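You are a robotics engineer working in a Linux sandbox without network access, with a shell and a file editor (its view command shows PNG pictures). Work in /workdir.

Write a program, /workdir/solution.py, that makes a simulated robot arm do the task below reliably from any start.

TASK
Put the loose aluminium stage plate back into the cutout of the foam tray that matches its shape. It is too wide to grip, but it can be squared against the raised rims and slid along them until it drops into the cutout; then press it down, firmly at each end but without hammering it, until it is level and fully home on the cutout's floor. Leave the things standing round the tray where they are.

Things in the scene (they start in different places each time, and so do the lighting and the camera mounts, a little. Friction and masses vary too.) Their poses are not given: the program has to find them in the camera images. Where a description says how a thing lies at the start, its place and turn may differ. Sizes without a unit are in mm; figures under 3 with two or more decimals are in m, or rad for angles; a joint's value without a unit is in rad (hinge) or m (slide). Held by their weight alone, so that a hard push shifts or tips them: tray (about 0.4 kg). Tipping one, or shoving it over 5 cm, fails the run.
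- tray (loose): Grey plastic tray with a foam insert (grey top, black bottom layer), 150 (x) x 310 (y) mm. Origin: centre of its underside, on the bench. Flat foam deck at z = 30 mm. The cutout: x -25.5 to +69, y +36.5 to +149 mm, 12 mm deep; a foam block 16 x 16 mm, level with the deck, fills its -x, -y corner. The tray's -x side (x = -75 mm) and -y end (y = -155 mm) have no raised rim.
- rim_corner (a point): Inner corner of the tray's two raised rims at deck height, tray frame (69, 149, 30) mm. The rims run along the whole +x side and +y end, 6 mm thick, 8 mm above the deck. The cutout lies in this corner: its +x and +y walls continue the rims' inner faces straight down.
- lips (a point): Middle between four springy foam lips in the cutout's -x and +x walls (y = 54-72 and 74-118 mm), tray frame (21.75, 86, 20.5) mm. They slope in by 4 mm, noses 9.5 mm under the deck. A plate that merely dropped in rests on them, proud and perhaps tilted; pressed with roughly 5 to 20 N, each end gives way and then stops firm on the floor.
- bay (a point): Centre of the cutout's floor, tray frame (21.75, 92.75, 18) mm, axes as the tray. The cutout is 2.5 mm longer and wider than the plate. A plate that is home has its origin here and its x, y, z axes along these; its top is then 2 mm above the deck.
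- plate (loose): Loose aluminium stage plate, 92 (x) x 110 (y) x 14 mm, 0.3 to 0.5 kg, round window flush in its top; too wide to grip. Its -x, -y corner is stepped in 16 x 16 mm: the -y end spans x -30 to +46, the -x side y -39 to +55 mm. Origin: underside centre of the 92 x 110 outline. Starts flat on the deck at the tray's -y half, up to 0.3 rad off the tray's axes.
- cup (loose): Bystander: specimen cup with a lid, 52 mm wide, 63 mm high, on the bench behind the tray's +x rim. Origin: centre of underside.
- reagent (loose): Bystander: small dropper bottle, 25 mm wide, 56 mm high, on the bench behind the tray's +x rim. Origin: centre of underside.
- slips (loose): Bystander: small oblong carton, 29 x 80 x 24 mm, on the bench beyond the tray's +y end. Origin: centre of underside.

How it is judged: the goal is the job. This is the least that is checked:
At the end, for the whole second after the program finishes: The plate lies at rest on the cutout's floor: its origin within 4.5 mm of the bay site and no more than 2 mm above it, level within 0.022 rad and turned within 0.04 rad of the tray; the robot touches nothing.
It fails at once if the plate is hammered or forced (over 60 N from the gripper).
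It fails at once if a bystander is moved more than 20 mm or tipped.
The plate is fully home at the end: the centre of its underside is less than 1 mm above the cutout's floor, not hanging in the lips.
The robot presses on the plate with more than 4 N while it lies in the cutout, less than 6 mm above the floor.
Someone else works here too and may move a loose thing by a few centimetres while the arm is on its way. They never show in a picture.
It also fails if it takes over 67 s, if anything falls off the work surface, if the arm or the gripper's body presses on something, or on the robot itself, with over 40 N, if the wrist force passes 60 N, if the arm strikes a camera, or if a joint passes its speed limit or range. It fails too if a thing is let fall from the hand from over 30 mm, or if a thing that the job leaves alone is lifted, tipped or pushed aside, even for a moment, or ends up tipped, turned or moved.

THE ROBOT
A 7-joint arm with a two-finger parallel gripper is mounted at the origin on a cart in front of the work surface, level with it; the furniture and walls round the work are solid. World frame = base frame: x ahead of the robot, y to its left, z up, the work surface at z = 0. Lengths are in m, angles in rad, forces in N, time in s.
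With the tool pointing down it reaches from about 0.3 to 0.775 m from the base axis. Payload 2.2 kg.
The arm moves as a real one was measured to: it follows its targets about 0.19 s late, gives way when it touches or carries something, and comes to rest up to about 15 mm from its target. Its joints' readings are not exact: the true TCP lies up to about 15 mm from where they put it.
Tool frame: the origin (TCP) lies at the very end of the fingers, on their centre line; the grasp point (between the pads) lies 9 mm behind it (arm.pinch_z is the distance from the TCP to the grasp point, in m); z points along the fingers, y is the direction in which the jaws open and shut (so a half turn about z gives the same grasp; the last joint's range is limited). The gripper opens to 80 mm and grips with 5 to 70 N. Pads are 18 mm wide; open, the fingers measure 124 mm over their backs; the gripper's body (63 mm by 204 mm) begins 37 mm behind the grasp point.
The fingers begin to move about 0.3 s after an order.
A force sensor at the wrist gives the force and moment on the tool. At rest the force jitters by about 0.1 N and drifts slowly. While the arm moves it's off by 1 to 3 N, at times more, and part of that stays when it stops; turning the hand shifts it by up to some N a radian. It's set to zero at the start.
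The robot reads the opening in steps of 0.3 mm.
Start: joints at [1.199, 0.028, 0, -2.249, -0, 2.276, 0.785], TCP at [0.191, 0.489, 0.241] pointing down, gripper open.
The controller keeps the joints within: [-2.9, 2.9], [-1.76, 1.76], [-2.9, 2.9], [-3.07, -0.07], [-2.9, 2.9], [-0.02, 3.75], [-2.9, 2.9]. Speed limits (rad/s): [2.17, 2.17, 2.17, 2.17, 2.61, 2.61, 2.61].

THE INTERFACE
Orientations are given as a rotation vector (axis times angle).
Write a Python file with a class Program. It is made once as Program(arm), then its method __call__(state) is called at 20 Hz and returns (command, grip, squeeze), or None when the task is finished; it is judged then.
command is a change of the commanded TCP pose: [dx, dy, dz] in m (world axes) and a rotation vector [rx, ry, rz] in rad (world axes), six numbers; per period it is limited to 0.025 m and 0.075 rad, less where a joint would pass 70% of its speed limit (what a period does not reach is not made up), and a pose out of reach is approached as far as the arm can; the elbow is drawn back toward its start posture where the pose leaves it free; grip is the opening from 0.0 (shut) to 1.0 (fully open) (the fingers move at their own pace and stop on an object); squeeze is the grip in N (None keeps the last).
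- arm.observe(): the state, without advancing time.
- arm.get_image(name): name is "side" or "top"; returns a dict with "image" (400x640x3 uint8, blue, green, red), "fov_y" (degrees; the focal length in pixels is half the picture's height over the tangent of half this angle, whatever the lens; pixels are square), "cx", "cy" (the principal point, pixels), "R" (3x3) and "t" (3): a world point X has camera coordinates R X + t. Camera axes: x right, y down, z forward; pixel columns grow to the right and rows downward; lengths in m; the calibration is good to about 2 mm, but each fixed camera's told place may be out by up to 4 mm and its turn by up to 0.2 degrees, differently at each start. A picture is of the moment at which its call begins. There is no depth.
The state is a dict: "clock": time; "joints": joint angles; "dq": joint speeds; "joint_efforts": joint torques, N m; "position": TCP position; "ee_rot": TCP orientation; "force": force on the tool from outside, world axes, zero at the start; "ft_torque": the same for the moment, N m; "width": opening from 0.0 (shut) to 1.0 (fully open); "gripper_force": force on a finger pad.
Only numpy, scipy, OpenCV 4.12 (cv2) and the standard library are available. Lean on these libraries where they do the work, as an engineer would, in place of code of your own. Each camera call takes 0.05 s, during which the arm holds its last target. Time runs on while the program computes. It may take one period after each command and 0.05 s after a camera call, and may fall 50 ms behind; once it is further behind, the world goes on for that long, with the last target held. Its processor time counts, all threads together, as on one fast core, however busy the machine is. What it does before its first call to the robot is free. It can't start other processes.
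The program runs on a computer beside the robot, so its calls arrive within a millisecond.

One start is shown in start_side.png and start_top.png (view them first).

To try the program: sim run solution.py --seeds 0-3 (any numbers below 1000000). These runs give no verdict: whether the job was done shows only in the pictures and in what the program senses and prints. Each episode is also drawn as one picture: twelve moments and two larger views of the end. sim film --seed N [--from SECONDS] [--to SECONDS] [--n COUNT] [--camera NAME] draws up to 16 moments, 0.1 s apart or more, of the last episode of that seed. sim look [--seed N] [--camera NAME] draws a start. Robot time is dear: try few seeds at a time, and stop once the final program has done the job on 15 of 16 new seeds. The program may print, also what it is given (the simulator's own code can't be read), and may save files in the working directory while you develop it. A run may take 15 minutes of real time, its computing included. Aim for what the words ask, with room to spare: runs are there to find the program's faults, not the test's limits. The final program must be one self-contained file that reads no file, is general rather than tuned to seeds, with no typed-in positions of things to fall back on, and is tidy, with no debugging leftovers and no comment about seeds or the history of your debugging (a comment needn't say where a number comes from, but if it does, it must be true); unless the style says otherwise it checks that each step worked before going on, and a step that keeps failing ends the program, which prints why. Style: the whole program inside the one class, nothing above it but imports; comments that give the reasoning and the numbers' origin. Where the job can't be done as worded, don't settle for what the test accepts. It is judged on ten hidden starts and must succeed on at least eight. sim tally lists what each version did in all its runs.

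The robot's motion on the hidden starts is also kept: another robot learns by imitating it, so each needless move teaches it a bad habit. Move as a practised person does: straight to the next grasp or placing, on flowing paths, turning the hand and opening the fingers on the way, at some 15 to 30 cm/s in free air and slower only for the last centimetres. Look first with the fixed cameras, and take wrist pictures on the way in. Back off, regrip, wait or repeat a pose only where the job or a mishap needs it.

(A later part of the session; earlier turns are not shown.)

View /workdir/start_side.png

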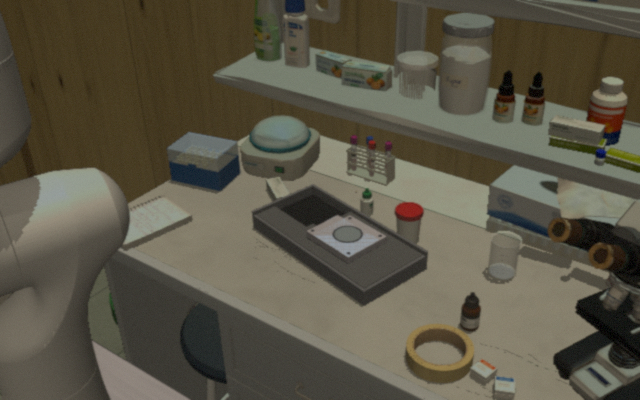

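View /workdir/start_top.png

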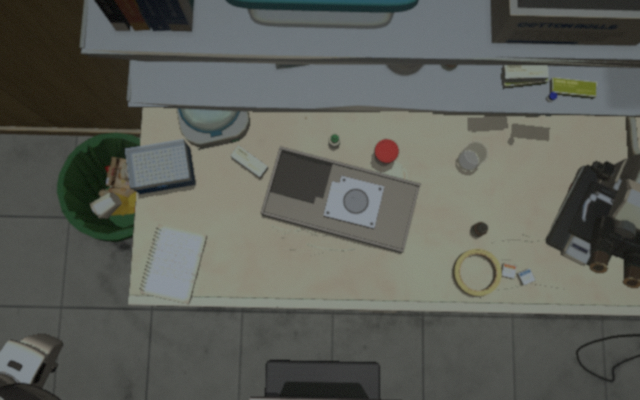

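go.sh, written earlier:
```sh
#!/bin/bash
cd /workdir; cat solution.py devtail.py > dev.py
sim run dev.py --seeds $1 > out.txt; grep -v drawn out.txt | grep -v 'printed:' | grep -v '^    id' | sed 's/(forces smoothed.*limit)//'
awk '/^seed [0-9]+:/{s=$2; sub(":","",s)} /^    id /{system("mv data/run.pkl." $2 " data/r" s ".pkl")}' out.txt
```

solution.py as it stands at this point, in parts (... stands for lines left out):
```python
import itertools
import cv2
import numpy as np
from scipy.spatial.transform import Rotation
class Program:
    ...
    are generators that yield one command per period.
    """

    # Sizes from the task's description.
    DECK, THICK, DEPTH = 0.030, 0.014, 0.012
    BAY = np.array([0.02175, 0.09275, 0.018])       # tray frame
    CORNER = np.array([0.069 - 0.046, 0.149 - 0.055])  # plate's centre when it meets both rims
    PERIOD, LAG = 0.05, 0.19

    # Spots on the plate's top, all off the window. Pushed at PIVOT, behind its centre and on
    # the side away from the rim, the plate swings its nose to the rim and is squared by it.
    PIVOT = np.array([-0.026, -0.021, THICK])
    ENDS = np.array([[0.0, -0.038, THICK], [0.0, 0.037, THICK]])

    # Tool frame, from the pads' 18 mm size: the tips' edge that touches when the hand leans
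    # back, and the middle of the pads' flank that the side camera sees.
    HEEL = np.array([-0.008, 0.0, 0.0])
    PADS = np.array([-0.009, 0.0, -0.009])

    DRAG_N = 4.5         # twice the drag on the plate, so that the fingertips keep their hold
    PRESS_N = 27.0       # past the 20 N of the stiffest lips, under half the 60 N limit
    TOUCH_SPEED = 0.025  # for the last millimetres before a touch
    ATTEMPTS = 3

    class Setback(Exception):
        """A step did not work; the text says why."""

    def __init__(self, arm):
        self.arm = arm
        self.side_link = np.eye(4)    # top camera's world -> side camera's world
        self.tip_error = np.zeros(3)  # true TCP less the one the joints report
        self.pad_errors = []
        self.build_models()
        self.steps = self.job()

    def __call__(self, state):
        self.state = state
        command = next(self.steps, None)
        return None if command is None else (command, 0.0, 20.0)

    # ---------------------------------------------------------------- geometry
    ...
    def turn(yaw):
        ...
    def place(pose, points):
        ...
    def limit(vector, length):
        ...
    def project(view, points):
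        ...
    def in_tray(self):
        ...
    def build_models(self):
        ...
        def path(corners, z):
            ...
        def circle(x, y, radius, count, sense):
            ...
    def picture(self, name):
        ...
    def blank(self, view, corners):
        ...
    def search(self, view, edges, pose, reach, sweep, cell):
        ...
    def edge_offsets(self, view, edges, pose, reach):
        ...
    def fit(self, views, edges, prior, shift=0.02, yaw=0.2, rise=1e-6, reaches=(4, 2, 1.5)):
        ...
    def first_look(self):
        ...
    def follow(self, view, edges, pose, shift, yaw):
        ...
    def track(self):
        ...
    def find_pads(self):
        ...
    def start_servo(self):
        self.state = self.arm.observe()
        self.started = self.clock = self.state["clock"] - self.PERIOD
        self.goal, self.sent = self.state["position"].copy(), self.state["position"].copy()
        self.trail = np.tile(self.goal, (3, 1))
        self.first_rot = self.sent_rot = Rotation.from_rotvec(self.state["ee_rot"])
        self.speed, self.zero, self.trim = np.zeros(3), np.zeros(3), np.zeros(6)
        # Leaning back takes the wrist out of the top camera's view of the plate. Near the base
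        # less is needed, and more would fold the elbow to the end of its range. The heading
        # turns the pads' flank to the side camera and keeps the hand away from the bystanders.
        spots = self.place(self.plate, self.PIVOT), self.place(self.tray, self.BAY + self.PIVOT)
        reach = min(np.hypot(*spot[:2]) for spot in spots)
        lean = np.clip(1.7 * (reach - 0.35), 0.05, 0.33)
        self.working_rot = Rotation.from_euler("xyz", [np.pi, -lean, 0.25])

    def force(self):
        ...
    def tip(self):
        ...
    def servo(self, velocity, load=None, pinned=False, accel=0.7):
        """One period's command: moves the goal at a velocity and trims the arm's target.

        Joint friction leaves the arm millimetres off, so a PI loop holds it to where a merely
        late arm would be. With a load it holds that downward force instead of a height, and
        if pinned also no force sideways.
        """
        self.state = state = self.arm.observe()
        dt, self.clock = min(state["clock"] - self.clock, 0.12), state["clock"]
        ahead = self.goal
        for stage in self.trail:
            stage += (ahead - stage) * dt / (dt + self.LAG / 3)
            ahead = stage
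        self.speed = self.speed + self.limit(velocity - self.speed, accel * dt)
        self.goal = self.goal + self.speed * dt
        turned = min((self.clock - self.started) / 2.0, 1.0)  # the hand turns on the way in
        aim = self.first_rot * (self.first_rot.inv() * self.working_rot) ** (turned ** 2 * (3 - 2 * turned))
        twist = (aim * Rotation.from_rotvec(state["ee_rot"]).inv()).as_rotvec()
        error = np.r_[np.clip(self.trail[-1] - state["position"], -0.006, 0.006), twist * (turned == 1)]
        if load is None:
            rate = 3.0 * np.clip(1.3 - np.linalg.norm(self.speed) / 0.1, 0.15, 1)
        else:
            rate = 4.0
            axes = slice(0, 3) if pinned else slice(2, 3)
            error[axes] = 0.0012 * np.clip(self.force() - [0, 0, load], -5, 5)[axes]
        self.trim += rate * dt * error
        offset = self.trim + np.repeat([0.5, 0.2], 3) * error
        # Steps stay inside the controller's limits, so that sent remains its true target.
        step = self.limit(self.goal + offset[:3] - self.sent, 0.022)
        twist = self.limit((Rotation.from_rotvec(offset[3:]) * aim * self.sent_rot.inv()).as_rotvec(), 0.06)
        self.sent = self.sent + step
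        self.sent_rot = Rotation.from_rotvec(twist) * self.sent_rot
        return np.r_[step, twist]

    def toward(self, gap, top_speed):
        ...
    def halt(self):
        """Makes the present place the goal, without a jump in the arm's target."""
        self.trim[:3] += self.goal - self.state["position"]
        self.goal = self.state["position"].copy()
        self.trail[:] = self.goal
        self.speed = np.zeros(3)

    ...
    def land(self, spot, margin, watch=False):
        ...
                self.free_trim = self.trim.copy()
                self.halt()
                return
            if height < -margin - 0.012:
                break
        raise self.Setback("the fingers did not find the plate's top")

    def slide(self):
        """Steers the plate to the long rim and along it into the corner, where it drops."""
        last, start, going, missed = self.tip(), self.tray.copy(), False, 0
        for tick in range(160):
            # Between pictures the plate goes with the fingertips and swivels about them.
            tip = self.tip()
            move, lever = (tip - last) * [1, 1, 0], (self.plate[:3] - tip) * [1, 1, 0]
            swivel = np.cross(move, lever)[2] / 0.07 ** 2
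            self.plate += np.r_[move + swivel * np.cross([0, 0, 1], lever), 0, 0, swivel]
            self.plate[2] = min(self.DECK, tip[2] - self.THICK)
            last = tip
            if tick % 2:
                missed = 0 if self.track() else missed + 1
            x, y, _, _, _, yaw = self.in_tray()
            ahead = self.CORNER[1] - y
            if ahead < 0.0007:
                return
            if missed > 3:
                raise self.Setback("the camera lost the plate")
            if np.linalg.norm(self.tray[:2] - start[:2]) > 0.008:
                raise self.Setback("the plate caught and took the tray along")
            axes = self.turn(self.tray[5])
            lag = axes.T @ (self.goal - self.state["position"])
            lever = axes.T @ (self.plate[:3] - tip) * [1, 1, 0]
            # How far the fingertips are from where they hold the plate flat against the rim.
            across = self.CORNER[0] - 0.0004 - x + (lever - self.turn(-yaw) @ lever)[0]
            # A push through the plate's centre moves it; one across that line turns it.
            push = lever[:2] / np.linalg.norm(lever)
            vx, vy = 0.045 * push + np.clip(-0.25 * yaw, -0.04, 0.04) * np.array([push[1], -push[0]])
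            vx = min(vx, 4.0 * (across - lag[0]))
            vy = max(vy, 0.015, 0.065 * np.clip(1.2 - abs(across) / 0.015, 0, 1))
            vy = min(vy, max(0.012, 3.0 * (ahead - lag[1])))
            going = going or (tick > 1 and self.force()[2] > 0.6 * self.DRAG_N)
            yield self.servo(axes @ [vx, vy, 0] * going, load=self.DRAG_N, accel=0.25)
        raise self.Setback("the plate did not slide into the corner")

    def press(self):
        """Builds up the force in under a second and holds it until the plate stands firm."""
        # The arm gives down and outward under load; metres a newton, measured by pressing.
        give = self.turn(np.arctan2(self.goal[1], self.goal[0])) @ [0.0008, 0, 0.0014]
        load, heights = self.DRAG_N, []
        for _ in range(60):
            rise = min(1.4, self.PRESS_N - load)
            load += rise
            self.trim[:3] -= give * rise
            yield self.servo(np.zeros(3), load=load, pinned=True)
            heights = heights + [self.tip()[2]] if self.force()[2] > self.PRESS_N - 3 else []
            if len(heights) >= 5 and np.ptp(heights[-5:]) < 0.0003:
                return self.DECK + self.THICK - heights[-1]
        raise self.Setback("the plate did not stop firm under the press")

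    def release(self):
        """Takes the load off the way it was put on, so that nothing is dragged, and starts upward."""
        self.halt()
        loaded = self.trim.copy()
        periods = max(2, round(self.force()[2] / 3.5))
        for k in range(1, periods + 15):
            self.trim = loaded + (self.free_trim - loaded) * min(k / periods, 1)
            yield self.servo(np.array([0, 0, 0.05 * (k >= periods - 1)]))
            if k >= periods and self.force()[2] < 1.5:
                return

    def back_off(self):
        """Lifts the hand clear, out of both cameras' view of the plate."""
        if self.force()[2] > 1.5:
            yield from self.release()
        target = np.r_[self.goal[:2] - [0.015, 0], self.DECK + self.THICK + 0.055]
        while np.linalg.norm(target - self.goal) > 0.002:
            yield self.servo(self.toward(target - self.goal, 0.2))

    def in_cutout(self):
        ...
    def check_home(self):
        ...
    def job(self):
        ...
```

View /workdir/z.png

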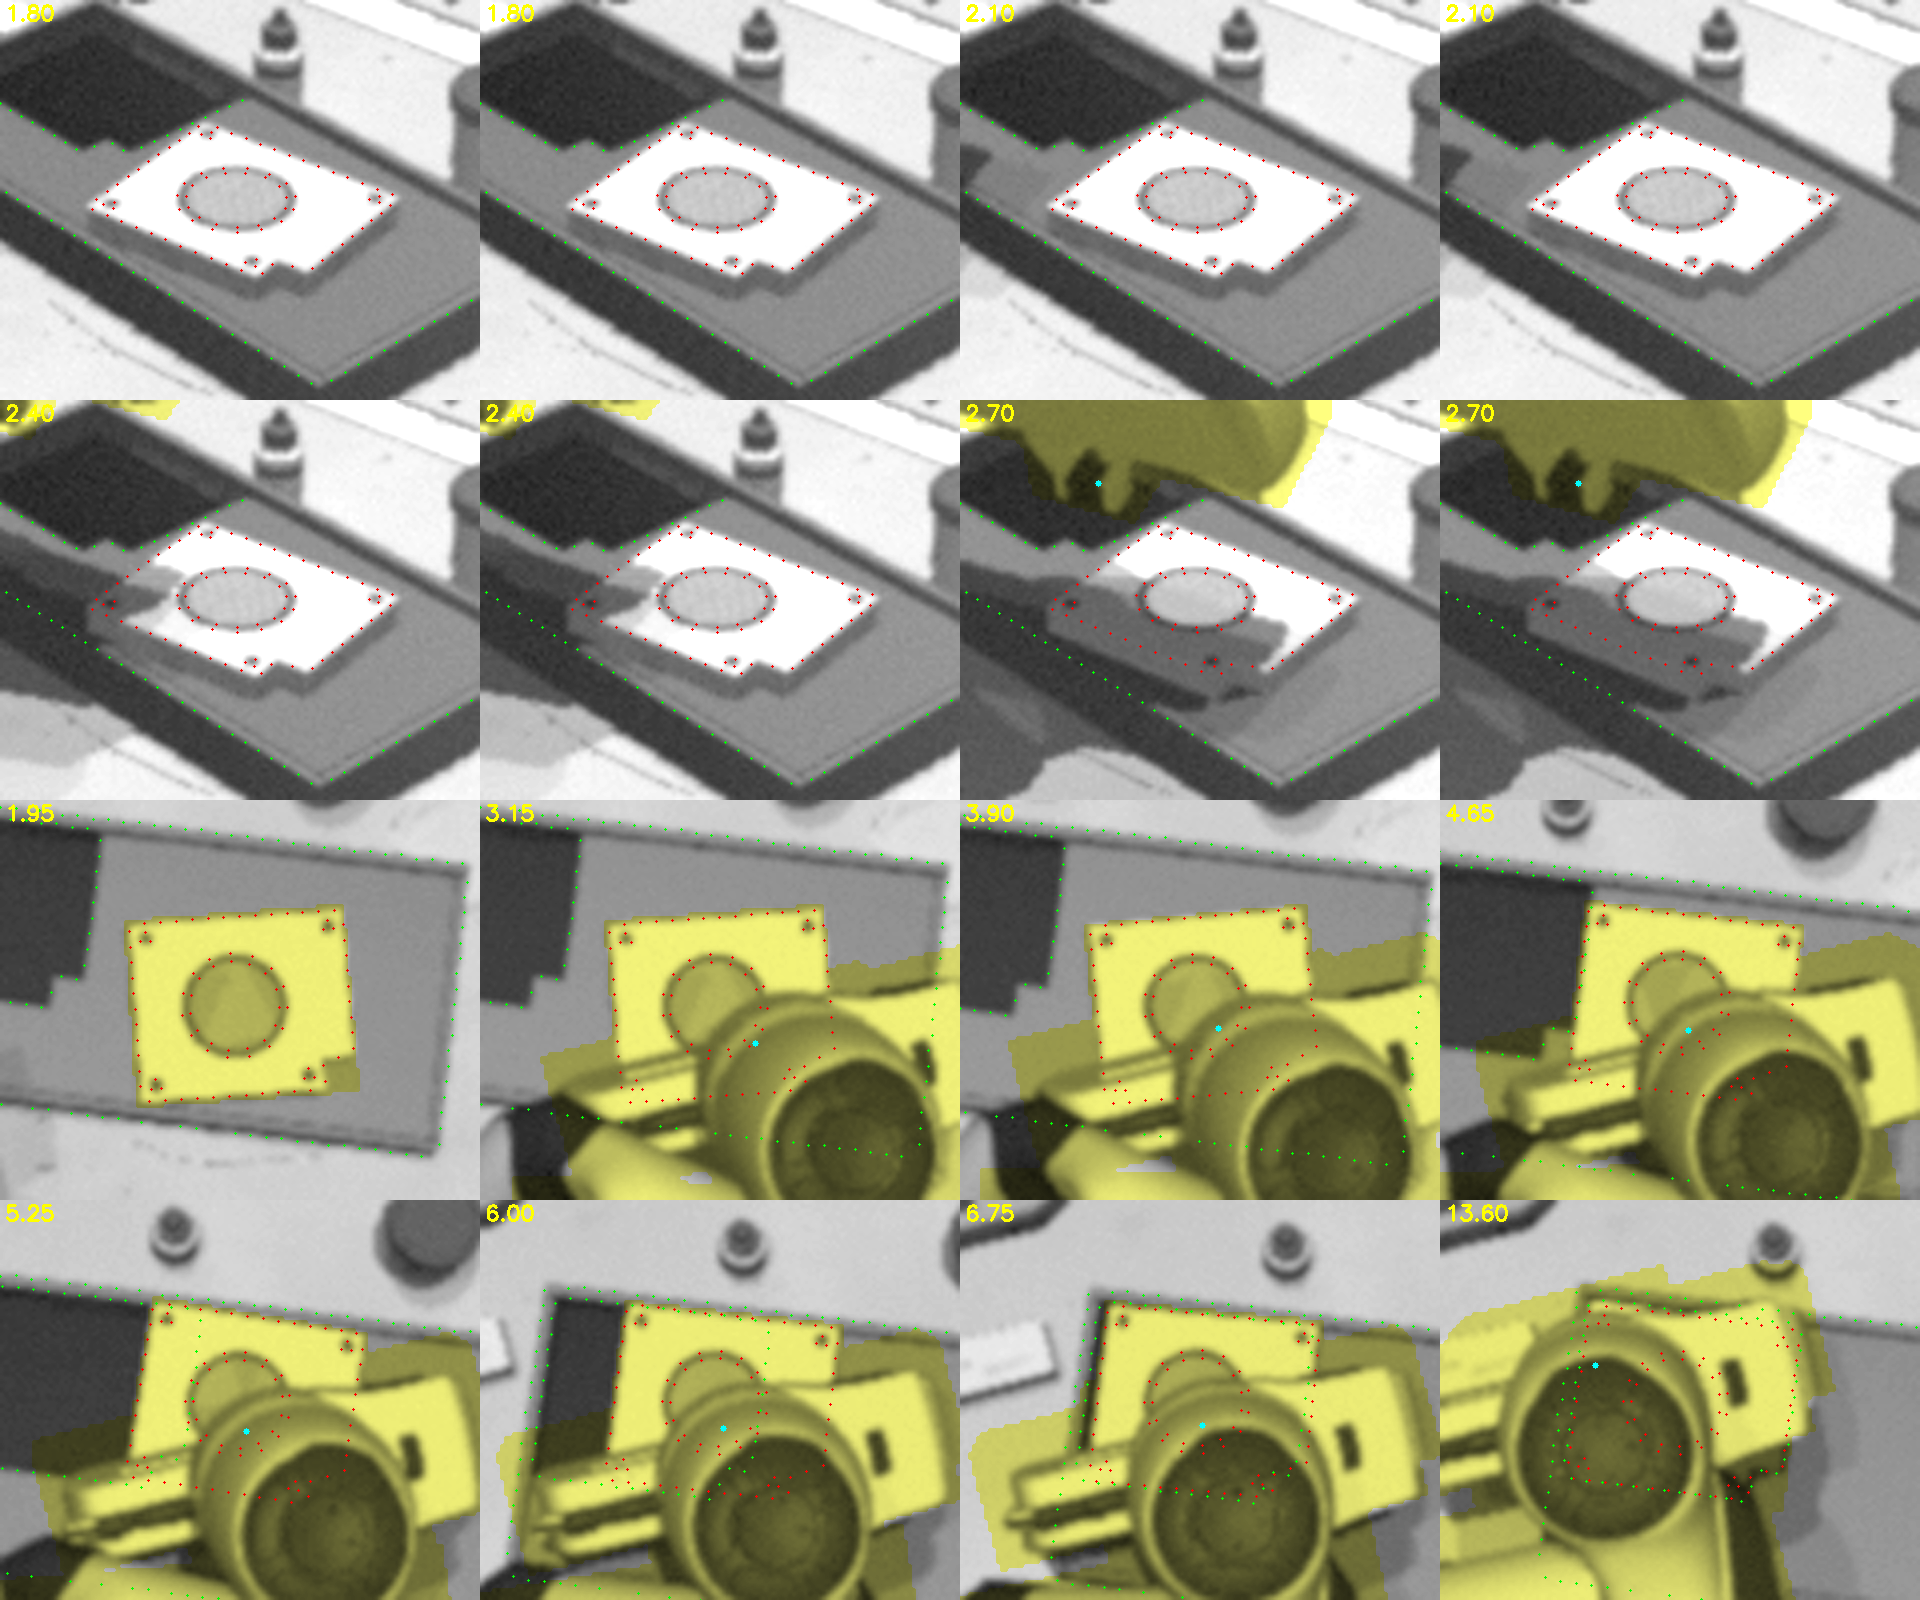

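```bash
cd /workdir; cat > ed.py <<'E'
s=open('solution.py').read()
def rep(a,b):
    global s
    assert s.count(a)==1,a
    s=s.replace(a,b)
rep("    PERIOD, LAG = 0.05, 0.19\n","    PERIOD = 0.05\n")
rep("    ATTEMPTS = 3\n","    LAG = 0.22           # how late the arm follows a steady move, as measured\n    ATTEMPTS = 3\n")
rep("rate = 3.0 * np.clip(1.3 - np.linalg.norm(self.speed) / 0.1, 0.15, 1)","rate = 2.0 * np.clip(1.5 - np.linalg.norm(self.goal - self.trail[-1]) / 0.008, 0, 1)")
rep("            rate = 4.0\n","            rate = np.array([4.0, 4.0, 4.0, 3.0, 3.0, 3.0] if pinned else [2.5, 2.5, 4.0, 3.0, 3.0, 3.0])\n")
rep("        offset = self.trim + np.repeat([0.5, 0.2], 3) * error\n","""        offset = self.trim + np.repeat([0.5, 0.2], 3) * error
        offset[:3] += self.limit(0.15 * self.speed, 0.003)  # a lead that gets the joints unstuck
""")
rep("self.trim[:3] += self.goal - self.state[\"position\"]","self.trim[:3] = self.sent - self.state[\"position\"]")
i=s.index("    def slide(self):"); j=s.index("    def press(self):")
s=s[:i]+'''    def slide(self):
        """Steers the plate to the long rim and along it into the corner, where it drops."""
        def swivel(move, lever):
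            # The plate's turn when the fingertips move; 52 mm was fitted to a tracked slide.
            return np.cross(move, lever)[2] / 0.052 ** 2

        last, start, going, missed = self.tip(), self.tray.copy(), False, 0
        for tick in range(160):
            # Between pictures the plate goes with the fingertips and swivels as the rim allows.
            tip = self.tip()
            move, last = tip - last, tip
            self.plate[:2] += move[:2]
            self.plate[2] = min(self.DECK, tip[2] - self.THICK)
            lever = (self.plate[:3] - tip) * [1, 1, 0]
            x, y, _, _, _, yaw = self.in_tray()
            nose_gap = max(self.CORNER[0] - x + 0.055 * yaw, 0)
            turn = max(swivel(move, lever), -nose_gap / (0.055 - self.PIVOT[1]))
            self.plate += turn * np.array([-lever[1], lever[0], 0, 0, 0, 1])
            if tick % 2:
                missed = 0 if self.track() else missed + 1

            axes = self.turn(self.tray[5])
            x, y, _, _, _, yaw = self.in_tray()
            lever = axes.T @ (self.plate[:3] - tip) * [1, 1, 0]
            held_at = -self.turn(-yaw) @ lever
            ahead = self.CORNER[1] - y
            if ahead < 0.0007:
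                return
            if missed > 3:
                raise self.Setback("the camera lost the plate")
            if np.linalg.norm((held_at - self.PIVOT)[:2]) > 0.025:
                raise self.Setback("the fingertips slipped on the plate")
            if np.linalg.norm(self.tray[:2] - start[:2]) > 0.008:
                raise self.Setback("the plate caught and took the tray along")

            # A push through the plate's centre moves it and one across that line turns it.
            # The part of the way that the arm has yet to follow counts as done.
            lag = axes.T @ (self.goal - self.state["position"])
            push = lever[:2] / np.linalg.norm(lever)
            steer = np.clip(-0.15 * (yaw + swivel(lag, lever)), -0.035, 0.035)
            vx, vy = 0.05 * push + steer * np.array([push[1], -push[0]])
            # The fingertips stop going across where they hold the plate flat against the rim.
            across = self.CORNER[0] - 0.0003 + held_at[0] - (x - lever[0])
            vx = min(vx, 4.0 * (across - lag[0]))
            vy = max(vy, 0.015, 0.065 * np.clip(1.3 - abs(across - lag[0]) / 0.012, 0, 1))
            vy = min(vy, max(0.014, 3.0 * (ahead - lag[1])))
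            going = going or self.force()[2] > 0.6 * self.DRAG_N
            yield self.servo(axes @ [vx, vy, 0] * going, load=self.DRAG_N, accel=0.25)
        raise self.Setback("the plate did not slide into the corner")

'''+s[j:]
rep('''"""Builds up the force in under a second and holds it until the plate stands firm."""''','''"""Builds up the force in about a second and holds it until the plate stands firm.
        Returns how far the plate's top has come down from its height on the deck."""''')
i=s.index("    def back_off(self):")
s=s[:i]+'''    def lift(self, above):
        """Lets go of the plate and rises to 5 cm over a point."""
        if self.force()[2] > 1.5:
            yield from self.release()
        target = np.r_[above[:2], self.DECK + self.THICK + 0.05]
        while np.linalg.norm(target - self.goal) > 0.002:
            yield self.servo(self.toward(target - self.goal, 0.2))

    def in_cutout(self):
        x, y, _, _, _, yaw = self.in_tray()
        return y > self.BAY[1] - 0.001 and abs(x - self.BAY[0]) < 0.002 and abs(yaw) < 0.03

    def bring_to_cutout(self):
        yield from self.land(self.PIVOT, 0.018, watch=True)
        if not self.touched:
            # The first touch gives the rest of the TCP's error, along the side camera's line of sight.
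            miss = self.DECK + self.THICK - self.tip()[2]
            self.tip_error = self.tip_error + self.sight * miss / self.sight[2]
            self.touched = True
        yield from self.slide()
        yield from self.release()

    def press_home(self):
        """Presses each end down to the floor, then lifts the hand and looks at the result."""
        home = np.r_[self.place(self.tray, self.BAY), self.tray[3:]]
        self.plate = home + [0, 0, self.DEPTH / 2, 0, 0, 0]  # on the lips, about half way down
        for end in self.ENDS:
            yield from self.land(end, 0.006)
            depth = yield from self.press()
            # An end caught above the lips' noses is at least 2.5 mm short.
            if depth < self.DEPTH - 0.001:
                raise self.Setback("an end of the plate stopped short of the floor")
            yield from self.release()
        yield from self.lift(self.goal)
        # The cutout holds the plate in place, so the side view alone shows height and tilt.
        pose, score = self.fit([self.picture("side")], self.plate_edges, home, 0.001, 0.01, 0.003)
        self.final = np.r_[pose - home, score]

    def job(self):
        try:
            self.first_look()
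        except self.Setback as setback:
            print("Stopped:", setback)
            return
        self.start_servo()
        for _ in range(self.ATTEMPTS):
            try:
                if not self.in_cutout():
                    yield from self.bring_to_cutout()
                yield from self.press_home()
                print("The plate is home.")
                return
            except self.Setback as setback:
                print("Setback:", setback)
            # Lift to where the top camera sees past the hand, and start from what it shows.
            yield from self.lift(self.goal)
            yield from self.lift(self.place(self.plate, 1.7 * self.PIVOT) - self.tip_error)
            for _ in range(6):
                yield self.servo(np.zeros(3))
            self.track()
        print("Stopped: the plate is still not home after", self.ATTEMPTS, "attempts")
'''
rep("        self.pad_errors = []\n","        self.pad_errors, self.sight, self.touched = [], np.array([0, 0, 1.0]), False\n")
rep("        self.speed, self.zero, self.trim = np.zeros(3), np.zeros(3), np.zeros(6)\n","        self.speed, self.zero = np.zeros(3), np.zeros(3)\n        self.trim, self.free_trim = np.zeros(6), np.zeros(6)\n")
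open('solution.py','w').write(s)
s=open('devtail.py').read()
rep("    def __call__","""    def press(s):
        d=yield from super().press(); s.depths=getattr(s,'depths',[])+[d]; return d
    def job(s):
        yield from super().job()
        s.tend=s.state['clock']
        t=s.turn(.5)@s.goal; t[2]=.17
        while np.linalg.norm(t-s.goal)>.002: yield s.servo(s.toward(t-s.goal,.25))
        for _ in range(6): yield s.servo(np.zeros(3))
        s.plate[2]=.018; s.track(); s.track()
        V=[s.picture('top'),s.picture('side')]
        st,_=s.fit([V[1]],s.deck_edges[len(s.deck_edges)//3:],s.tray)
        s.plate,sc=s.fit(V,s.plate_edges,s.plate,.005,.05,.01)
        r=s.in_tray(); r[:3]-=s.BAY
        print('VERDICT',(r*1e3).round(1),round(sc,2),'t',round(s.tend,1),'sidetray',((st-s.tray)[[0,1,5]]*1e3).round(1))
    def __call__""")
open('devtail.py','w').write(s)
E
python3 ed.py; ./go.sh 9-11;  python3 show.py 9 2 1.7 13
```

View /workdir/z.png

```text
seed 9: ran (16.65 s)
  peaks : {'wrist_N': 30.74, 'joint_speed': 0.43}
    search at 2.30 tray
    search at 2.60 tray
    search at 2.90 plate
    search at 3.05 plate
    search at 3.35 plate
    search at 3.50 plate
    search at 3.65 plate
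    search at 3.80 plate
    search at 3.95 plate
    search at 4.10 plate
    search at 4.25 plate
    search at 6.95 tray
    search at 7.10 tray
    search at 7.25 tray
    The plate is home.
    VERDICT [ 6.1 -1.1 -0.4  1.2  6.3  4.1] 0.99 t 13.4 sidetray [5.6 0.6 0.6]
    tray0 [452.  -49.1 134.3] moved [-5.6 -0.6 -0.1] end [27.9 91.6  4.1] tiperr [ 7.9 10.5 -3. ] 3 depth [13.3 13.4] final [  2.7  -2.6   1.9  -0.  -13.7  -2.  895.3] q4 -2.68
seed 10: ran (17.65 s)
  peaks : {'wrist_N': 27.93, 'joint_speed': 0.44}
    search at 3.10 plate
    search at 3.55 plate
    search at 3.70 plate
    search at 3.85 plate
    search at 4.00 plate
    search at 4.15 plate
    search at 4.30 plate
    The plate is home.
    VERDICT [ 0.3 -0.7 -0.1  6.   0.3  3.9] 0.98 t 14.2 sidetray [-0.2 -0.4  1. ]
    tray0 [ 525.4  -79.8 -177.3] moved [0.2 0.3 0.1] end [22.1 92.1  3.9] tiperr [ 6.1 12.4 -3.3] 3 depth [13.2 13.2] final [  0.4  -0.6   0.    7.7  -3.6   3.1 839.1] q4 -2.51
seed 11: ran (17.75 s, 0.1 s of it while the program computed)
  peaks : {'wrist_N': 27.5, 'joint_speed': 0.47}
    The plate is home.
    VERDICT [-0.2 -0.5  0.9 -3.3  6.9 -0.7] 0.95 t 14.2 sidetray [ 0.1 -0.2 -0.2]
    tray0 [ 534.2   -4.7 -237.9] moved [ 0.6  0.6 -3.3] end [21.5 92.3 -0.7] tiperr [-1.3 11.  -3.2] 3 depth [12.9 12.7] final [  0.2  -0.1   0.9  -1.2   1.2  -3.3 868.1] q4 -2.58
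3 run
1.70 land tcp [ 18.6 306.9 173.5] 110 e [-14.6  58.6  16.6] F [-0.2 -0.5  0.5] pl [ -5.3 -44.   30.    0.    0.  253.9] tr [0. 0. 0.]
1.80 land tcp [ 26.3 280.6 167.3] 119 e [-11.5  58.9  16.8] F [-0.  -1.2  0.2] pl [ -5.3 -44.   30.    0.    0.  253.9] tr [0. 0. 0.]
1.90 land tcp [ 32.4 254.  161.2] 127 e [-8.4 59.2 16.9] F [ 0.2 -0.4  0.1] pl [ -5.3 -44.   30.    0.    0.  253.9] tr [0. 0. 0.]
2.00 land tcp [ 36.8 227.8 154.9] 133 e [-5.6 59.9 16.9] F [ 0.5 -0.9 -0. ] pl [ -5.3 -44.   30.    0.    0.  253.9] tr [0. 0. 0.]
2.10 land tcp [ 39.6 201.7 148.5] 136 e [-2.8 60.8 16.8] F [ 0.2 -0.1 -0.9] pl [ -5.3 -44.   30.    0.    0.  253.9] tr [0. 0. 0.]
2.25 land tcp [ 41.7 162.1 139.2] 139 e [ 2.6 61.5 17.6] F [ 0.2 -0.6  0.5] pl [ -5.3 -44.   30.    0.    0.  253.9] tr [0. 0. 0.]
2.40 land tcp [ 41.2 126.3 131. ] 141 e [13.3 64.6 21.6] F [ 0.8 -0.3  0.7] pl [ -5.3 -44.   30.    0.    0.  254.4] tr [-0.   0.  -0.4]
2.55 land tcp [ 35.8  87.6 120.8] 143 e [21.3 64.1 21.6] F [ 0.1 -0.5 -0.1] pl [ -5.3 -44.   30.    0.    0.  254.4] tr [-0.   0.  -0.4]
2.70 land tcp [ 23.9  47.7 108.4] 142 e [22.7 60.8 19. ] F [-0.5 -0.5  0.2] pl [ -5.1 -43.6  30.    0.    0.  251.8] tr [-0.   0.  -0.7]
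2.85 land tcp [10.1  9.6 98. ] 141 e [20.6 51.2 18.4] F [-0.9 -0.6  0.1] pl [ -5.1 -43.6  30.    0.    0.  251.8] tr [-0.   0.  -0.7]
3.00 land tcp [ -3.2 -25.2  89.2] 143 e [11.6 38.5 20.8] F [-0.4 -0.9 -0.4] pl [ -5.  -43.6  30.    0.    0.  252. ] tr [-0.1  0.  -0.8]
3.15 land tcp [-14.8 -51.5  79.8] 145 e [ 2.2 20.  24.4] F [-0.6  0.  -0.3] pl [ -5.5 -44.   30.    0.    0.  254.4] tr [-0.  -0.  -0.6]
3.30 land tcp [-19.9 -66.5  68.6] 147 e [-2.2  6.4 16.9] F [ 0.1 -0.1  0.2] pl [ -5.5 -43.9  30.    0.    0.  253.9] tr [-0.   0.  -0.7]
3.45 land tcp [-20.4 -70.8  56.9] 142 e [-2.5  2.5  9. ] F [-0.2  0.5 -0.8] pl [ -5.6 -43.9  30.    0.    0.  256.7] tr [-0.   0.  -0.3]
3.60 land tcp [-19.2 -69.7  50.1] 140 e [-1.2  3.8  6. ] F [ 0.3  0.9 -0.2] pl [ -5.7 -44.   30.    0.    0.  258.9] tr [-0.   0.  -0.3]
3.75 slide tcp [-18.4 -69.4  48.2] 144 e [ 0.  -0.6  0. ] F [-1.1  1.8  3.9] pl [ -5.5 -43.9  30.    0.    0.  256.1] tr [-0.   0.  -0.4]
3.90 slide tcp [-17.9 -69.9  48.2] 149 e [ 0.6 -7.4 -0. ] F [-1.6  1.9  4.7] pl [ -4.9 -44.4  29.9   0.    0.  265.8] tr [-0.1  0.  -0.4]
4.05 slide tcp [-16.9 -69.8  48.2] 155 e [  1.6 -16.3  -0. ] F [-1.7 -0.1  4.4] pl [ -4.1 -44.3  29.9   0.    0.  273.9] tr [-0.   0.  -0.4]
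4.20 slide tcp [-15.6 -66.8  48.1] 159 e [  2.2 -21.9  -0.1] F [-1.  -1.3  5.6] pl [ -2.9 -41.7  29.8   0.    0.  269.2] tr [-0.   0.  -0.3]
4.35 slide tcp [-13.6 -60.2  48. ] 164 e [  2.6 -23.4  -0.2] F [-0.8 -2.2  8.5] pl [ -0.3 -35.8  29.6   0.    0.  249.8] tr [-0.1  0.  -0.4]
4.50 slide tcp [-11.8 -49.2  48.1] 162 e [  2.  -20.   -0.1] F [-0.5 -1.4  5.7] pl [  2.1 -25.7  29.7   0.    0.  209.2] tr [-0.   0.  -0.3]
4.65 slide tcp [-10.8 -35.7  48. ] 157 e [ -1.  -13.1  -0.2] F [ 0.1 -1.1  5.6] pl [  4.3 -13.8  29.7   0.    0.  131.6] tr [ 0.   0.  -0.3]
4.80 slide tcp [-10.  -27.3  48. ] 152 e [ -4.9 -10.6  -0.2] F [-0.5 -1.1  5.2] pl [ 6.  -6.3 29.8  0.   0.  85.1] tr [ 0.  -0.  -0.1]
4.95 slide tcp [ -8.5 -23.4  48.1] 150 e [ -8.3 -12.7  -0. ] F [-0.8 -0.8  3. ] pl [ 7.8 -2.9 29.9  0.   0.  68.2] tr [ 0.  -0.  -0.2]
5.10 slide tcp [ -6.4 -17.8  48.2] 148 e [ -9.4 -15.5   0. ] F [-0.2 -0.4  1.7] pl [10.2  1.9 30.   0.   0.  40.9] tr [-0.   0.1 -1.2]
5.25 slide tcp [-4.  -9.8 48.1] 146 e [ -8.3 -17.3  -0.1] F [-0.3 -1.1  3.7] pl [ 13.4   8.5  29.8   0.    0.  -14.7] tr [-0.  0. -1.]
5.40 slide tcp [-1.3 -0.8 48.1] 145 e [ -6.  -18.   -0.1] F [ 0.1 -1.   2.7] pl [ 17.1  15.8  29.9   0.    0.  -80.2] tr [-0.1  0.1 -1. ]
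5.55 slide tcp [ 1.2  8.  48. ] 146 e [ -3.3 -19.   -0.2] F [-1.5 -1.5  5.4] pl [ 20.1  22.5  29.8   0.    0.  -79.5] tr [-0.   0.1 -0.5]
5.70 slide tcp [ 3.2 16.2 48. ] 148 e [ -1.7 -20.6  -0.2] F [-1.3 -1.9  4.2] pl [ 21.   31.5  29.8   0.    0.  -50.2] tr [-0.   0.  -0.5]
5.85 slide tcp [ 4.8 26.  48. ] 150 e [ -0.8 -20.5  -0.2] F [-1.6 -1.3  5.2] pl [ 21.6  42.2  29.7   0.    0.  -36.7] tr [-0.1  0.1 -0.6]
6.00 slide tcp [ 6.2 36.3 47.9] 153 e [  0.1 -19.9  -0.3] F [-2.3 -2.2  8.5] pl [ 22.4  53.2  29.6   0.    0.  -22. ] tr [-0.   0.  -0.5]
6.15 slide tcp [ 6.8 46.  48.2] 153 e [  0.3 -19.2   0. ] F [-1.7 -1.7  4.6] pl [22.8 62.4 30.   0.   0.  -2.5] tr [-0.   0.1 -0.8]
6.30 slide tcp [ 6.6 57.9 47.7] 149 e [ -0.3 -12.6  -0.5] F [-0.6 -0.8  3.3] pl [ 22.   73.5  29.5   0.    0.  -11.3] tr [-0.   0.1 -1.1]
6.45 slide tcp [ 6.2 67.8 46.9] 146 e [-1.2 -5.9 -1.2] F [-0.1  0.   1. ] pl [ 21.1  82.9  28.7   0.    0.  -12.9] tr [-0.   0.1 -1.2]
6.60 slide tcp [ 5.8 70.4 46.3] 145 e [-1.9 -5.6 -1.8] F [-1.  -0.1  3.6] pl [20.6 85.6 28.1  0.   0.   1.9] tr [-0.1  0.1 -1.2]
6.75 slide tcp [ 6.  70.6 46.4] 147 e [-1.7 -7.5 -1.8] F [-0.9 -0.5  2.6] pl [20.9 85.7 28.1  0.   0.   8.5] tr [-0.1  0.1 -1.2]
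6.90 slide tcp [ 6.4 71.8 46.1] 149 e [-1.4 -8.4 -2.1] F [-1. -1.  4.] pl [21.2 86.6 27.9  0.   0.   4.3] tr [-0.   0.  -1.2]
7.05 slide tcp [ 6.9 74.7 45.8] 151 e [-1.  -7.5 -2.4] F [-1.6 -1.1  4.3] pl [21.6 89.4 27.5  0.   0.   2.3] tr [-0.1  0.1 -1.1]
7.20 slide tcp [ 6.7 78.4 45.2] 149 e [-1.2 -6.  -3. ] F [ 0.5 -0.  -0.2] pl [21.5 92.6 26.9  0.   0.   3.9] tr [-0.1  0.  -0.6]
7.35 relea tcp [ 5.7 84.4 41.7] 146 e [ 0.   0.  -1.7] F [-0.5 -0.   2.2] pl [25.3 95.8 23.5  0.   0.  -3.8] tr [-5.6  0.2 -0.4]
7.45 relea tcp [ 6.2 85.5 40.1] 151 e [ 0.5  1.1 -8.4] F [-0.5 -0.1  3.2] pl [25.3 95.8 23.5  0.   0.  -3.8] tr [-5.6  0.2 -0.4]
7.55 land tcp [ 6.9 85.3 40.7] 152 e [ -0.2   5.9 -11.8] F [-0.3  1.1 -0.7] pl [21.7 92.8 24.   0.   0.   0. ] tr [-5.6  0.2 -0.4]
7.65 land tcp [ 9.1 83.6 44. ] 159 e [-1.1 15.3 -9.9] F [ 0.1  1.  -0.3] pl [21.7 92.8 24.   0.   0.   0. ] tr [-5.6  0.2 -0.4]
7.75 land tcp [10.9 79.3 47.9] 163 e [-1.9 22.2 -3.7] F [0.1 1.8 0.1] pl [21.7 92.8 24.   0.   0.   0. ] tr [-5.6  0.2 -0.4]
7.85 land tcp [11.5 70.2 50.5] 165 e [-2.3 18.5  0.7] F [ 0.4  0.7 -0.3] pl [21.7 92.8 24.   0.   0.   0. ] tr [-5.6  0.2 -0.4]
7.95 land tcp [11.8 58.1 51.2] 164 e [-2.5  9.1  3.2] F [ 0.1 -0.4 -0. ] pl [21.7 92.8 24.   0.   0.   0. ] tr [-5.6  0.2 -0.4]
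8.05 land tcp [12.  48.9 51.6] 164 e [-2.6  1.2  6.2] F [ 0.2 -0.6  0. ] pl [21.7 92.8 24.   0.   0.   0. ] tr [-5.6  0.2 -0.4]
8.15 land tcp [12.3 45.5 50.9] 164 e [-2.4 -1.6  7.9] F [-0.1  0.1  0.2] pl [21.7 92.8 24.   0.   0.   0. ] tr [-5.6  0.2 -0.4]
8.25 land tcp [12.2 46.4 48.3] 160 e [-2.5 -0.3  7.9] F [0.1 0.1 0.3] pl [21.7 92.8 24.   0.   0.   0. ] tr [-5.6  0.2 -0.4]
8.35 land tcp [12.2 48.4 45. ] 155 e [-2.6  1.8  7. ] F [-0.4  0.5 -0.2] pl [21.7 92.8 24.   0.   0.   0. ] tr [-5.6  0.2 -0.4]
8.45 land tcp [12.4 49.4 41.9] 151 e [-2.4  2.9  6.4] F [-0.5  0.2  0.9] pl [21.7 92.8 24.   0.   0.   0. ] tr [-5.6  0.2 -0.4]
8.55 land tcp [13.3 48.6 40.2] 150 e [-1.5  2.1  7.2] F [-0.9  0.8  2.4] pl [21.7 92.8 24.   0.   0.   0. ] tr [-5.6  0.2 -0.4]
8.65 press tcp [13.7 47.8 39.1] 149 e [ 0.1 -0.3 -0.5] F [-1.3  1.7  3.2] pl [21.7 92.8 24.   0.   0.   0. ] tr [-5.6  0.2 -0.4]
8.75 press tcp [13.3 47.5 37.2] 148 e [-0.3 -0.6 -2.4] F [-1.2  0.6  7.6] pl [21.7 92.8 24.   0.   0.   0. ] tr [-5.6  0.2 -0.4]
8.85 press tcp [13.9 47.4 35.8] 153 e [ 0.3 -0.7 -3.8] F [0.3 1.4 5.1] pl [21.7 92.8 24.   0.   0.   0. ] tr [-5.6  0.2 -0.4]
8.95 press tcp [14.  47.5 35.5] 161 e [ 0.4 -0.6 -4.1] F [-3.1  1.3 13.7] pl [21.7 92.8 24.   0.   0.   0. ] tr [-5.6  0.2 -0.4]
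9.05 press tcp [13.9 47.7 35.5] 168 e [ 0.3 -0.5 -4.1] F [-1.   0.7 14.6] pl [21.7 92.8 24.   0.   0.   0. ] tr [-5.6  0.2 -0.4]
9.15 press tcp [13.9 47.8 35.4] 175 e [ 0.3 -0.4 -4.2] F [-1.9  1.3 20.2] pl [21.7 92.8 24.   0.   0.   0. ] tr [-5.6  0.2 -0.4]
9.25 press tcp [13.8 47.9 35.3] 179 e [ 0.2 -0.3 -4.3] F [-2.   0.9 23.4] pl [21.7 92.8 24.   0.   0.   0. ] tr [-5.6  0.2 -0.4]
9.35 press tcp [13.7 47.9 35.3] 180 e [ 0.1 -0.2 -4.4] F [-1.2  1.  25.2] pl [21.7 92.8 24.   0.   0.   0. ] tr [-5.6  0.2 -0.4]
9.45 press tcp [13.6 47.9 35.2] 180 e [ 0.  -0.2 -4.5] F [-1.8  0.8 28.8] pl [21.7 92.8 24.   0.   0.   0. ] tr [-5.6  0.2 -0.4]
9.55 relea tcp [13.6 47.9 35.1] 180 e [-0.  0. -0.] F [-1.9  0.5 30.2] pl [21.7 92.8 24.   0.   0.   0. ] tr [-5.6  0.2 -0.4]
9.65 relea tcp [13.7 47.9 35.2] 180 e [ 0.1 -0.   0.1] F [-3.8  0.  28.1] pl [21.7 92.8 24.   0.   0.   0. ] tr [-5.6  0.2 -0.4]
9.75 relea tcp [13.9 47.9 35.4] 180 e [ 0.3 -0.   0.3] F [-4.4 -0.2 22.7] pl [21.7 92.8 24.   0.   0.   0. ] tr [-5.6  0.2 -0.4]
9.85 relea tcp [13.9 47.9 35.6] 179 e [ 0.3 -0.  -1.3] F [-1.5 -0.6 15.1] pl [21.7 92.8 24.   0.   0.   0. ] tr [-5.6  0.2 -0.4]
9.95 relea tcp [14.1 47.8 35.8] 175 e [ 0.5 -0.1 -6.1] F [-1.1 -0.3  7.7] pl [21.7 92.8 24.   0.   0.   0. ] tr [-5.6  0.2 -0.4]
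10.05 land tcp [14.3 47.7 36.5] 164 e [  0.5  -2.  -10.4] F [-0.6  0.5 -0.4] pl [21.7 92.8 24.   0.   0.   0. ] tr [-5.6  0.2 -0.4]
10.15 land tcp [15.5 47.7 38.6] 159 e [  0.9 -10.6 -12.8] F [-0.4  0.1 -0.6] pl [21.7 92.8 24.   0.   0.   0. ] tr [-5.6  0.2 -0.4]
10.25 land tcp [16.9 49.1 42. ] 159 e [  1.2 -24.6 -12. ] F [-0.1 -0.1 -0.4] pl [21.7 92.8 24.   0.   0.   0. ] tr [-5.6  0.2 -0.4]
10.35 land tcp [18.9 55.  45.8] 160 e [  2.7 -37.2  -7.4] F [-0.3 -1.  -0.4] pl [21.7 92.8 24.   0.   0.   0. ] tr [-5.6  0.2 -0.4]
10.45 land tcp [21.4 67.9 48.9] 162 e [  5.6 -38.5  -2.7] F [-0.1 -0.2 -0.1] pl [21.7 92.8 24.   0.   0.   0. ] tr [-5.6  0.2 -0.4]
10.55 land tcp [22.6 86.8 49.9] 162 e [  7.2 -27.5   0.1] F [0.1 0.4 0.2] pl [21.7 92.8 24.   0.   0.   0. ] tr [-5.6  0.2 -0.4]
10.65 land tcp [ 21.2 105.3  48.9] 157 e [  6.  -12.6   0.1] F [ 0.2  0.6 -0.9] pl [21.7 92.8 24.   0.   0.   0. ] tr [-5.6  0.2 -0.4]
10.75 land tcp [ 18.8 116.9  47.8] 153 e [ 3.8 -2.8  1.4] F [-0.3  0.5  0.4] pl [21.7 92.8 24.   0.   0.   0. ] tr [-5.6  0.2 -0.4]
10.85 land tcp [ 17.5 121.   47.1] 150 e [2.6 0.4 3.3] F [-0.2  0.   0.7] pl [21.7 92.8 24.   0.   0.   0. ] tr [-5.6  0.2 -0.4]
10.95 land tcp [ 17.2 120.5  46.9] 149 e [ 2.3 -0.5  5.5] F [ 0.1 -0.7  0.8] pl [21.7 92.8 24.   0.   0.   0. ] tr [-5.6  0.2 -0.4]
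11.05 land tcp [ 16.6 119.   45.8] 147 e [ 1.7 -2.2  7. ] F [-0.2 -0.5  0.4] pl [21.7 92.8 24.   0.   0.   0. ] tr [-5.6  0.2 -0.4]
11.15 land tcp [ 15.3 118.5  43.6] 142 e [ 0.4 -2.8  7.2] F [-0.4 -0.8  0.5] pl [21.7 92.8 24.   0.   0.   0. ] tr [-5.6  0.2 -0.4]
11.25 land tcp [ 14.3 118.6  40.8] 141 e [-0.5 -2.8  7. ] F [ 0.1 -0.7  0.4] pl [21.7 92.8 24.   0.   0.   0. ] tr [-5.6  0.2 -0.4]
11.35 land tcp [ 13.7 118.7  38. ] 141 e [-1.1 -2.8  6.6] F [-0.3 -0.6  0.1] pl [21.7 92.8 24.   0.   0.   0. ] tr [-5.6  0.2 -0.4]
11.45 press tcp [ 13.5 118.9  35.6] 143 e [0. 0. 0.] F [-6.1 -1.2 13.5] pl [21.7 92.8 24.   0.   0.   0. ] tr [-5.6  0.2 -0.4]
11.55 press tcp [ 13.9 119.   35.7] 146 e [0.4 0.1 0.2] F [-2.8 -2.1  6. ] pl [21.7 92.8 24.   0.   0.   0. ] tr [-5.6  0.2 -0.4]
11.65 press tcp [ 13.8 118.9  35.6] 150 e [ 0.3 -0.   0. ] F [-3.2  0.7 10. ] pl [21.7 92.8 24.   0.   0.   0. ] tr [-5.6  0.2 -0.4]
11.75 press tcp [ 13.7 119.1  35.5] 161 e [ 0.2  0.1 -0.1] F [-3.1  0.3 14.4] pl [21.7 92.8 24.   0.   0.   0. ] tr [-5.6  0.2 -0.4]
11.85 press tcp [ 13.6 119.2  35.4] 172 e [ 0.1  0.3 -0.1] F [-1.7 -0.1 15.6] pl [21.7 92.8 24.   0.   0.   0. ] tr [-5.6  0.2 -0.4]
11.95 press tcp [ 13.5 119.3  35.4] 179 e [-0.   0.4 -0.2] F [-1.6 -0.4 18.8] pl [21.7 92.8 24.   0.   0.   0. ] tr [-5.6  0.2 -0.4]
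12.05 press tcp [ 13.4 119.4  35.3] 182 e [-0.1  0.4 -0.3] F [-1.7 -0.9 21.5] pl [21.7 92.8 24.   0.   0.   0. ] tr [-5.6  0.2 -0.4]
12.15 press tcp [ 13.3 119.4  35.2] 182 e [-0.2  0.4 -0.3] F [-1.2 -0.5 23.9] pl [21.7 92.8 24.   0.   0.   0. ] tr [-5.6  0.2 -0.4]
12.25 press tcp [ 13.2 119.3  35.1] 182 e [-0.3  0.4 -0.4] F [-1.4 -0.2 27.2] pl [21.7 92.8 24.   0.   0.   0. ] tr [-5.6  0.2 -0.4]
12.35 press tcp [ 13.2 119.3  35.1] 182 e [-0.3  0.4 -0.5] F [-1.3 -0.3 29.6] pl [21.7 92.8 24.   0.   0.   0. ] tr [-5.6  0.2 -0.4]
12.45 relea tcp [ 13.2 119.3  35. ] 182 e [-0. -0. -0.] F [-1.7 -0.  29.6] pl [21.7 92.8 24.   0.   0.   0. ] tr [-5.6  0.2 -0.4]
12.55 relea tcp [ 13.3 119.3  35.2] 182 e [ 0.1 -0.   0.1] F [-1.7 -0.7 26.3] pl [21.7 92.8 24.   0.   0.   0. ] tr [-5.6  0.2 -0.4]
12.65 relea tcp [ 13.4 119.3  35.4] 182 e [0.2 0.  0.3] F [-1.4 -0.9 19.1] pl [21.7 92.8 24.   0.   0.   0. ] tr [-5.6  0.2 -0.4]
12.75 relea tcp [ 13.6 119.3  35.5] 181 e [ 0.4  0.  -3.8] F [-1.4 -1.5 13. ] pl [21.7 92.8 24.   0.   0.   0. ] tr [-5.6  0.2 -0.4]
12.85 relea tcp [ 13.7 119.3  36. ] 173 e [ 0.5 -0.  -8.3] F [-0.8 -1.5  3.3] pl [21.7 92.8 24.   0.   0.   0. ] tr [-5.6  0.2 -0.4]
12.95 lift tcp [ 14.3 119.4  37.3] 163 e [  1.1   0.1 -17.3] F [-0.3 -0.7  0.3] pl [21.7 92.8 24.   0.   0.   0. ] tr [-5.6  0.2 -0.4]
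```

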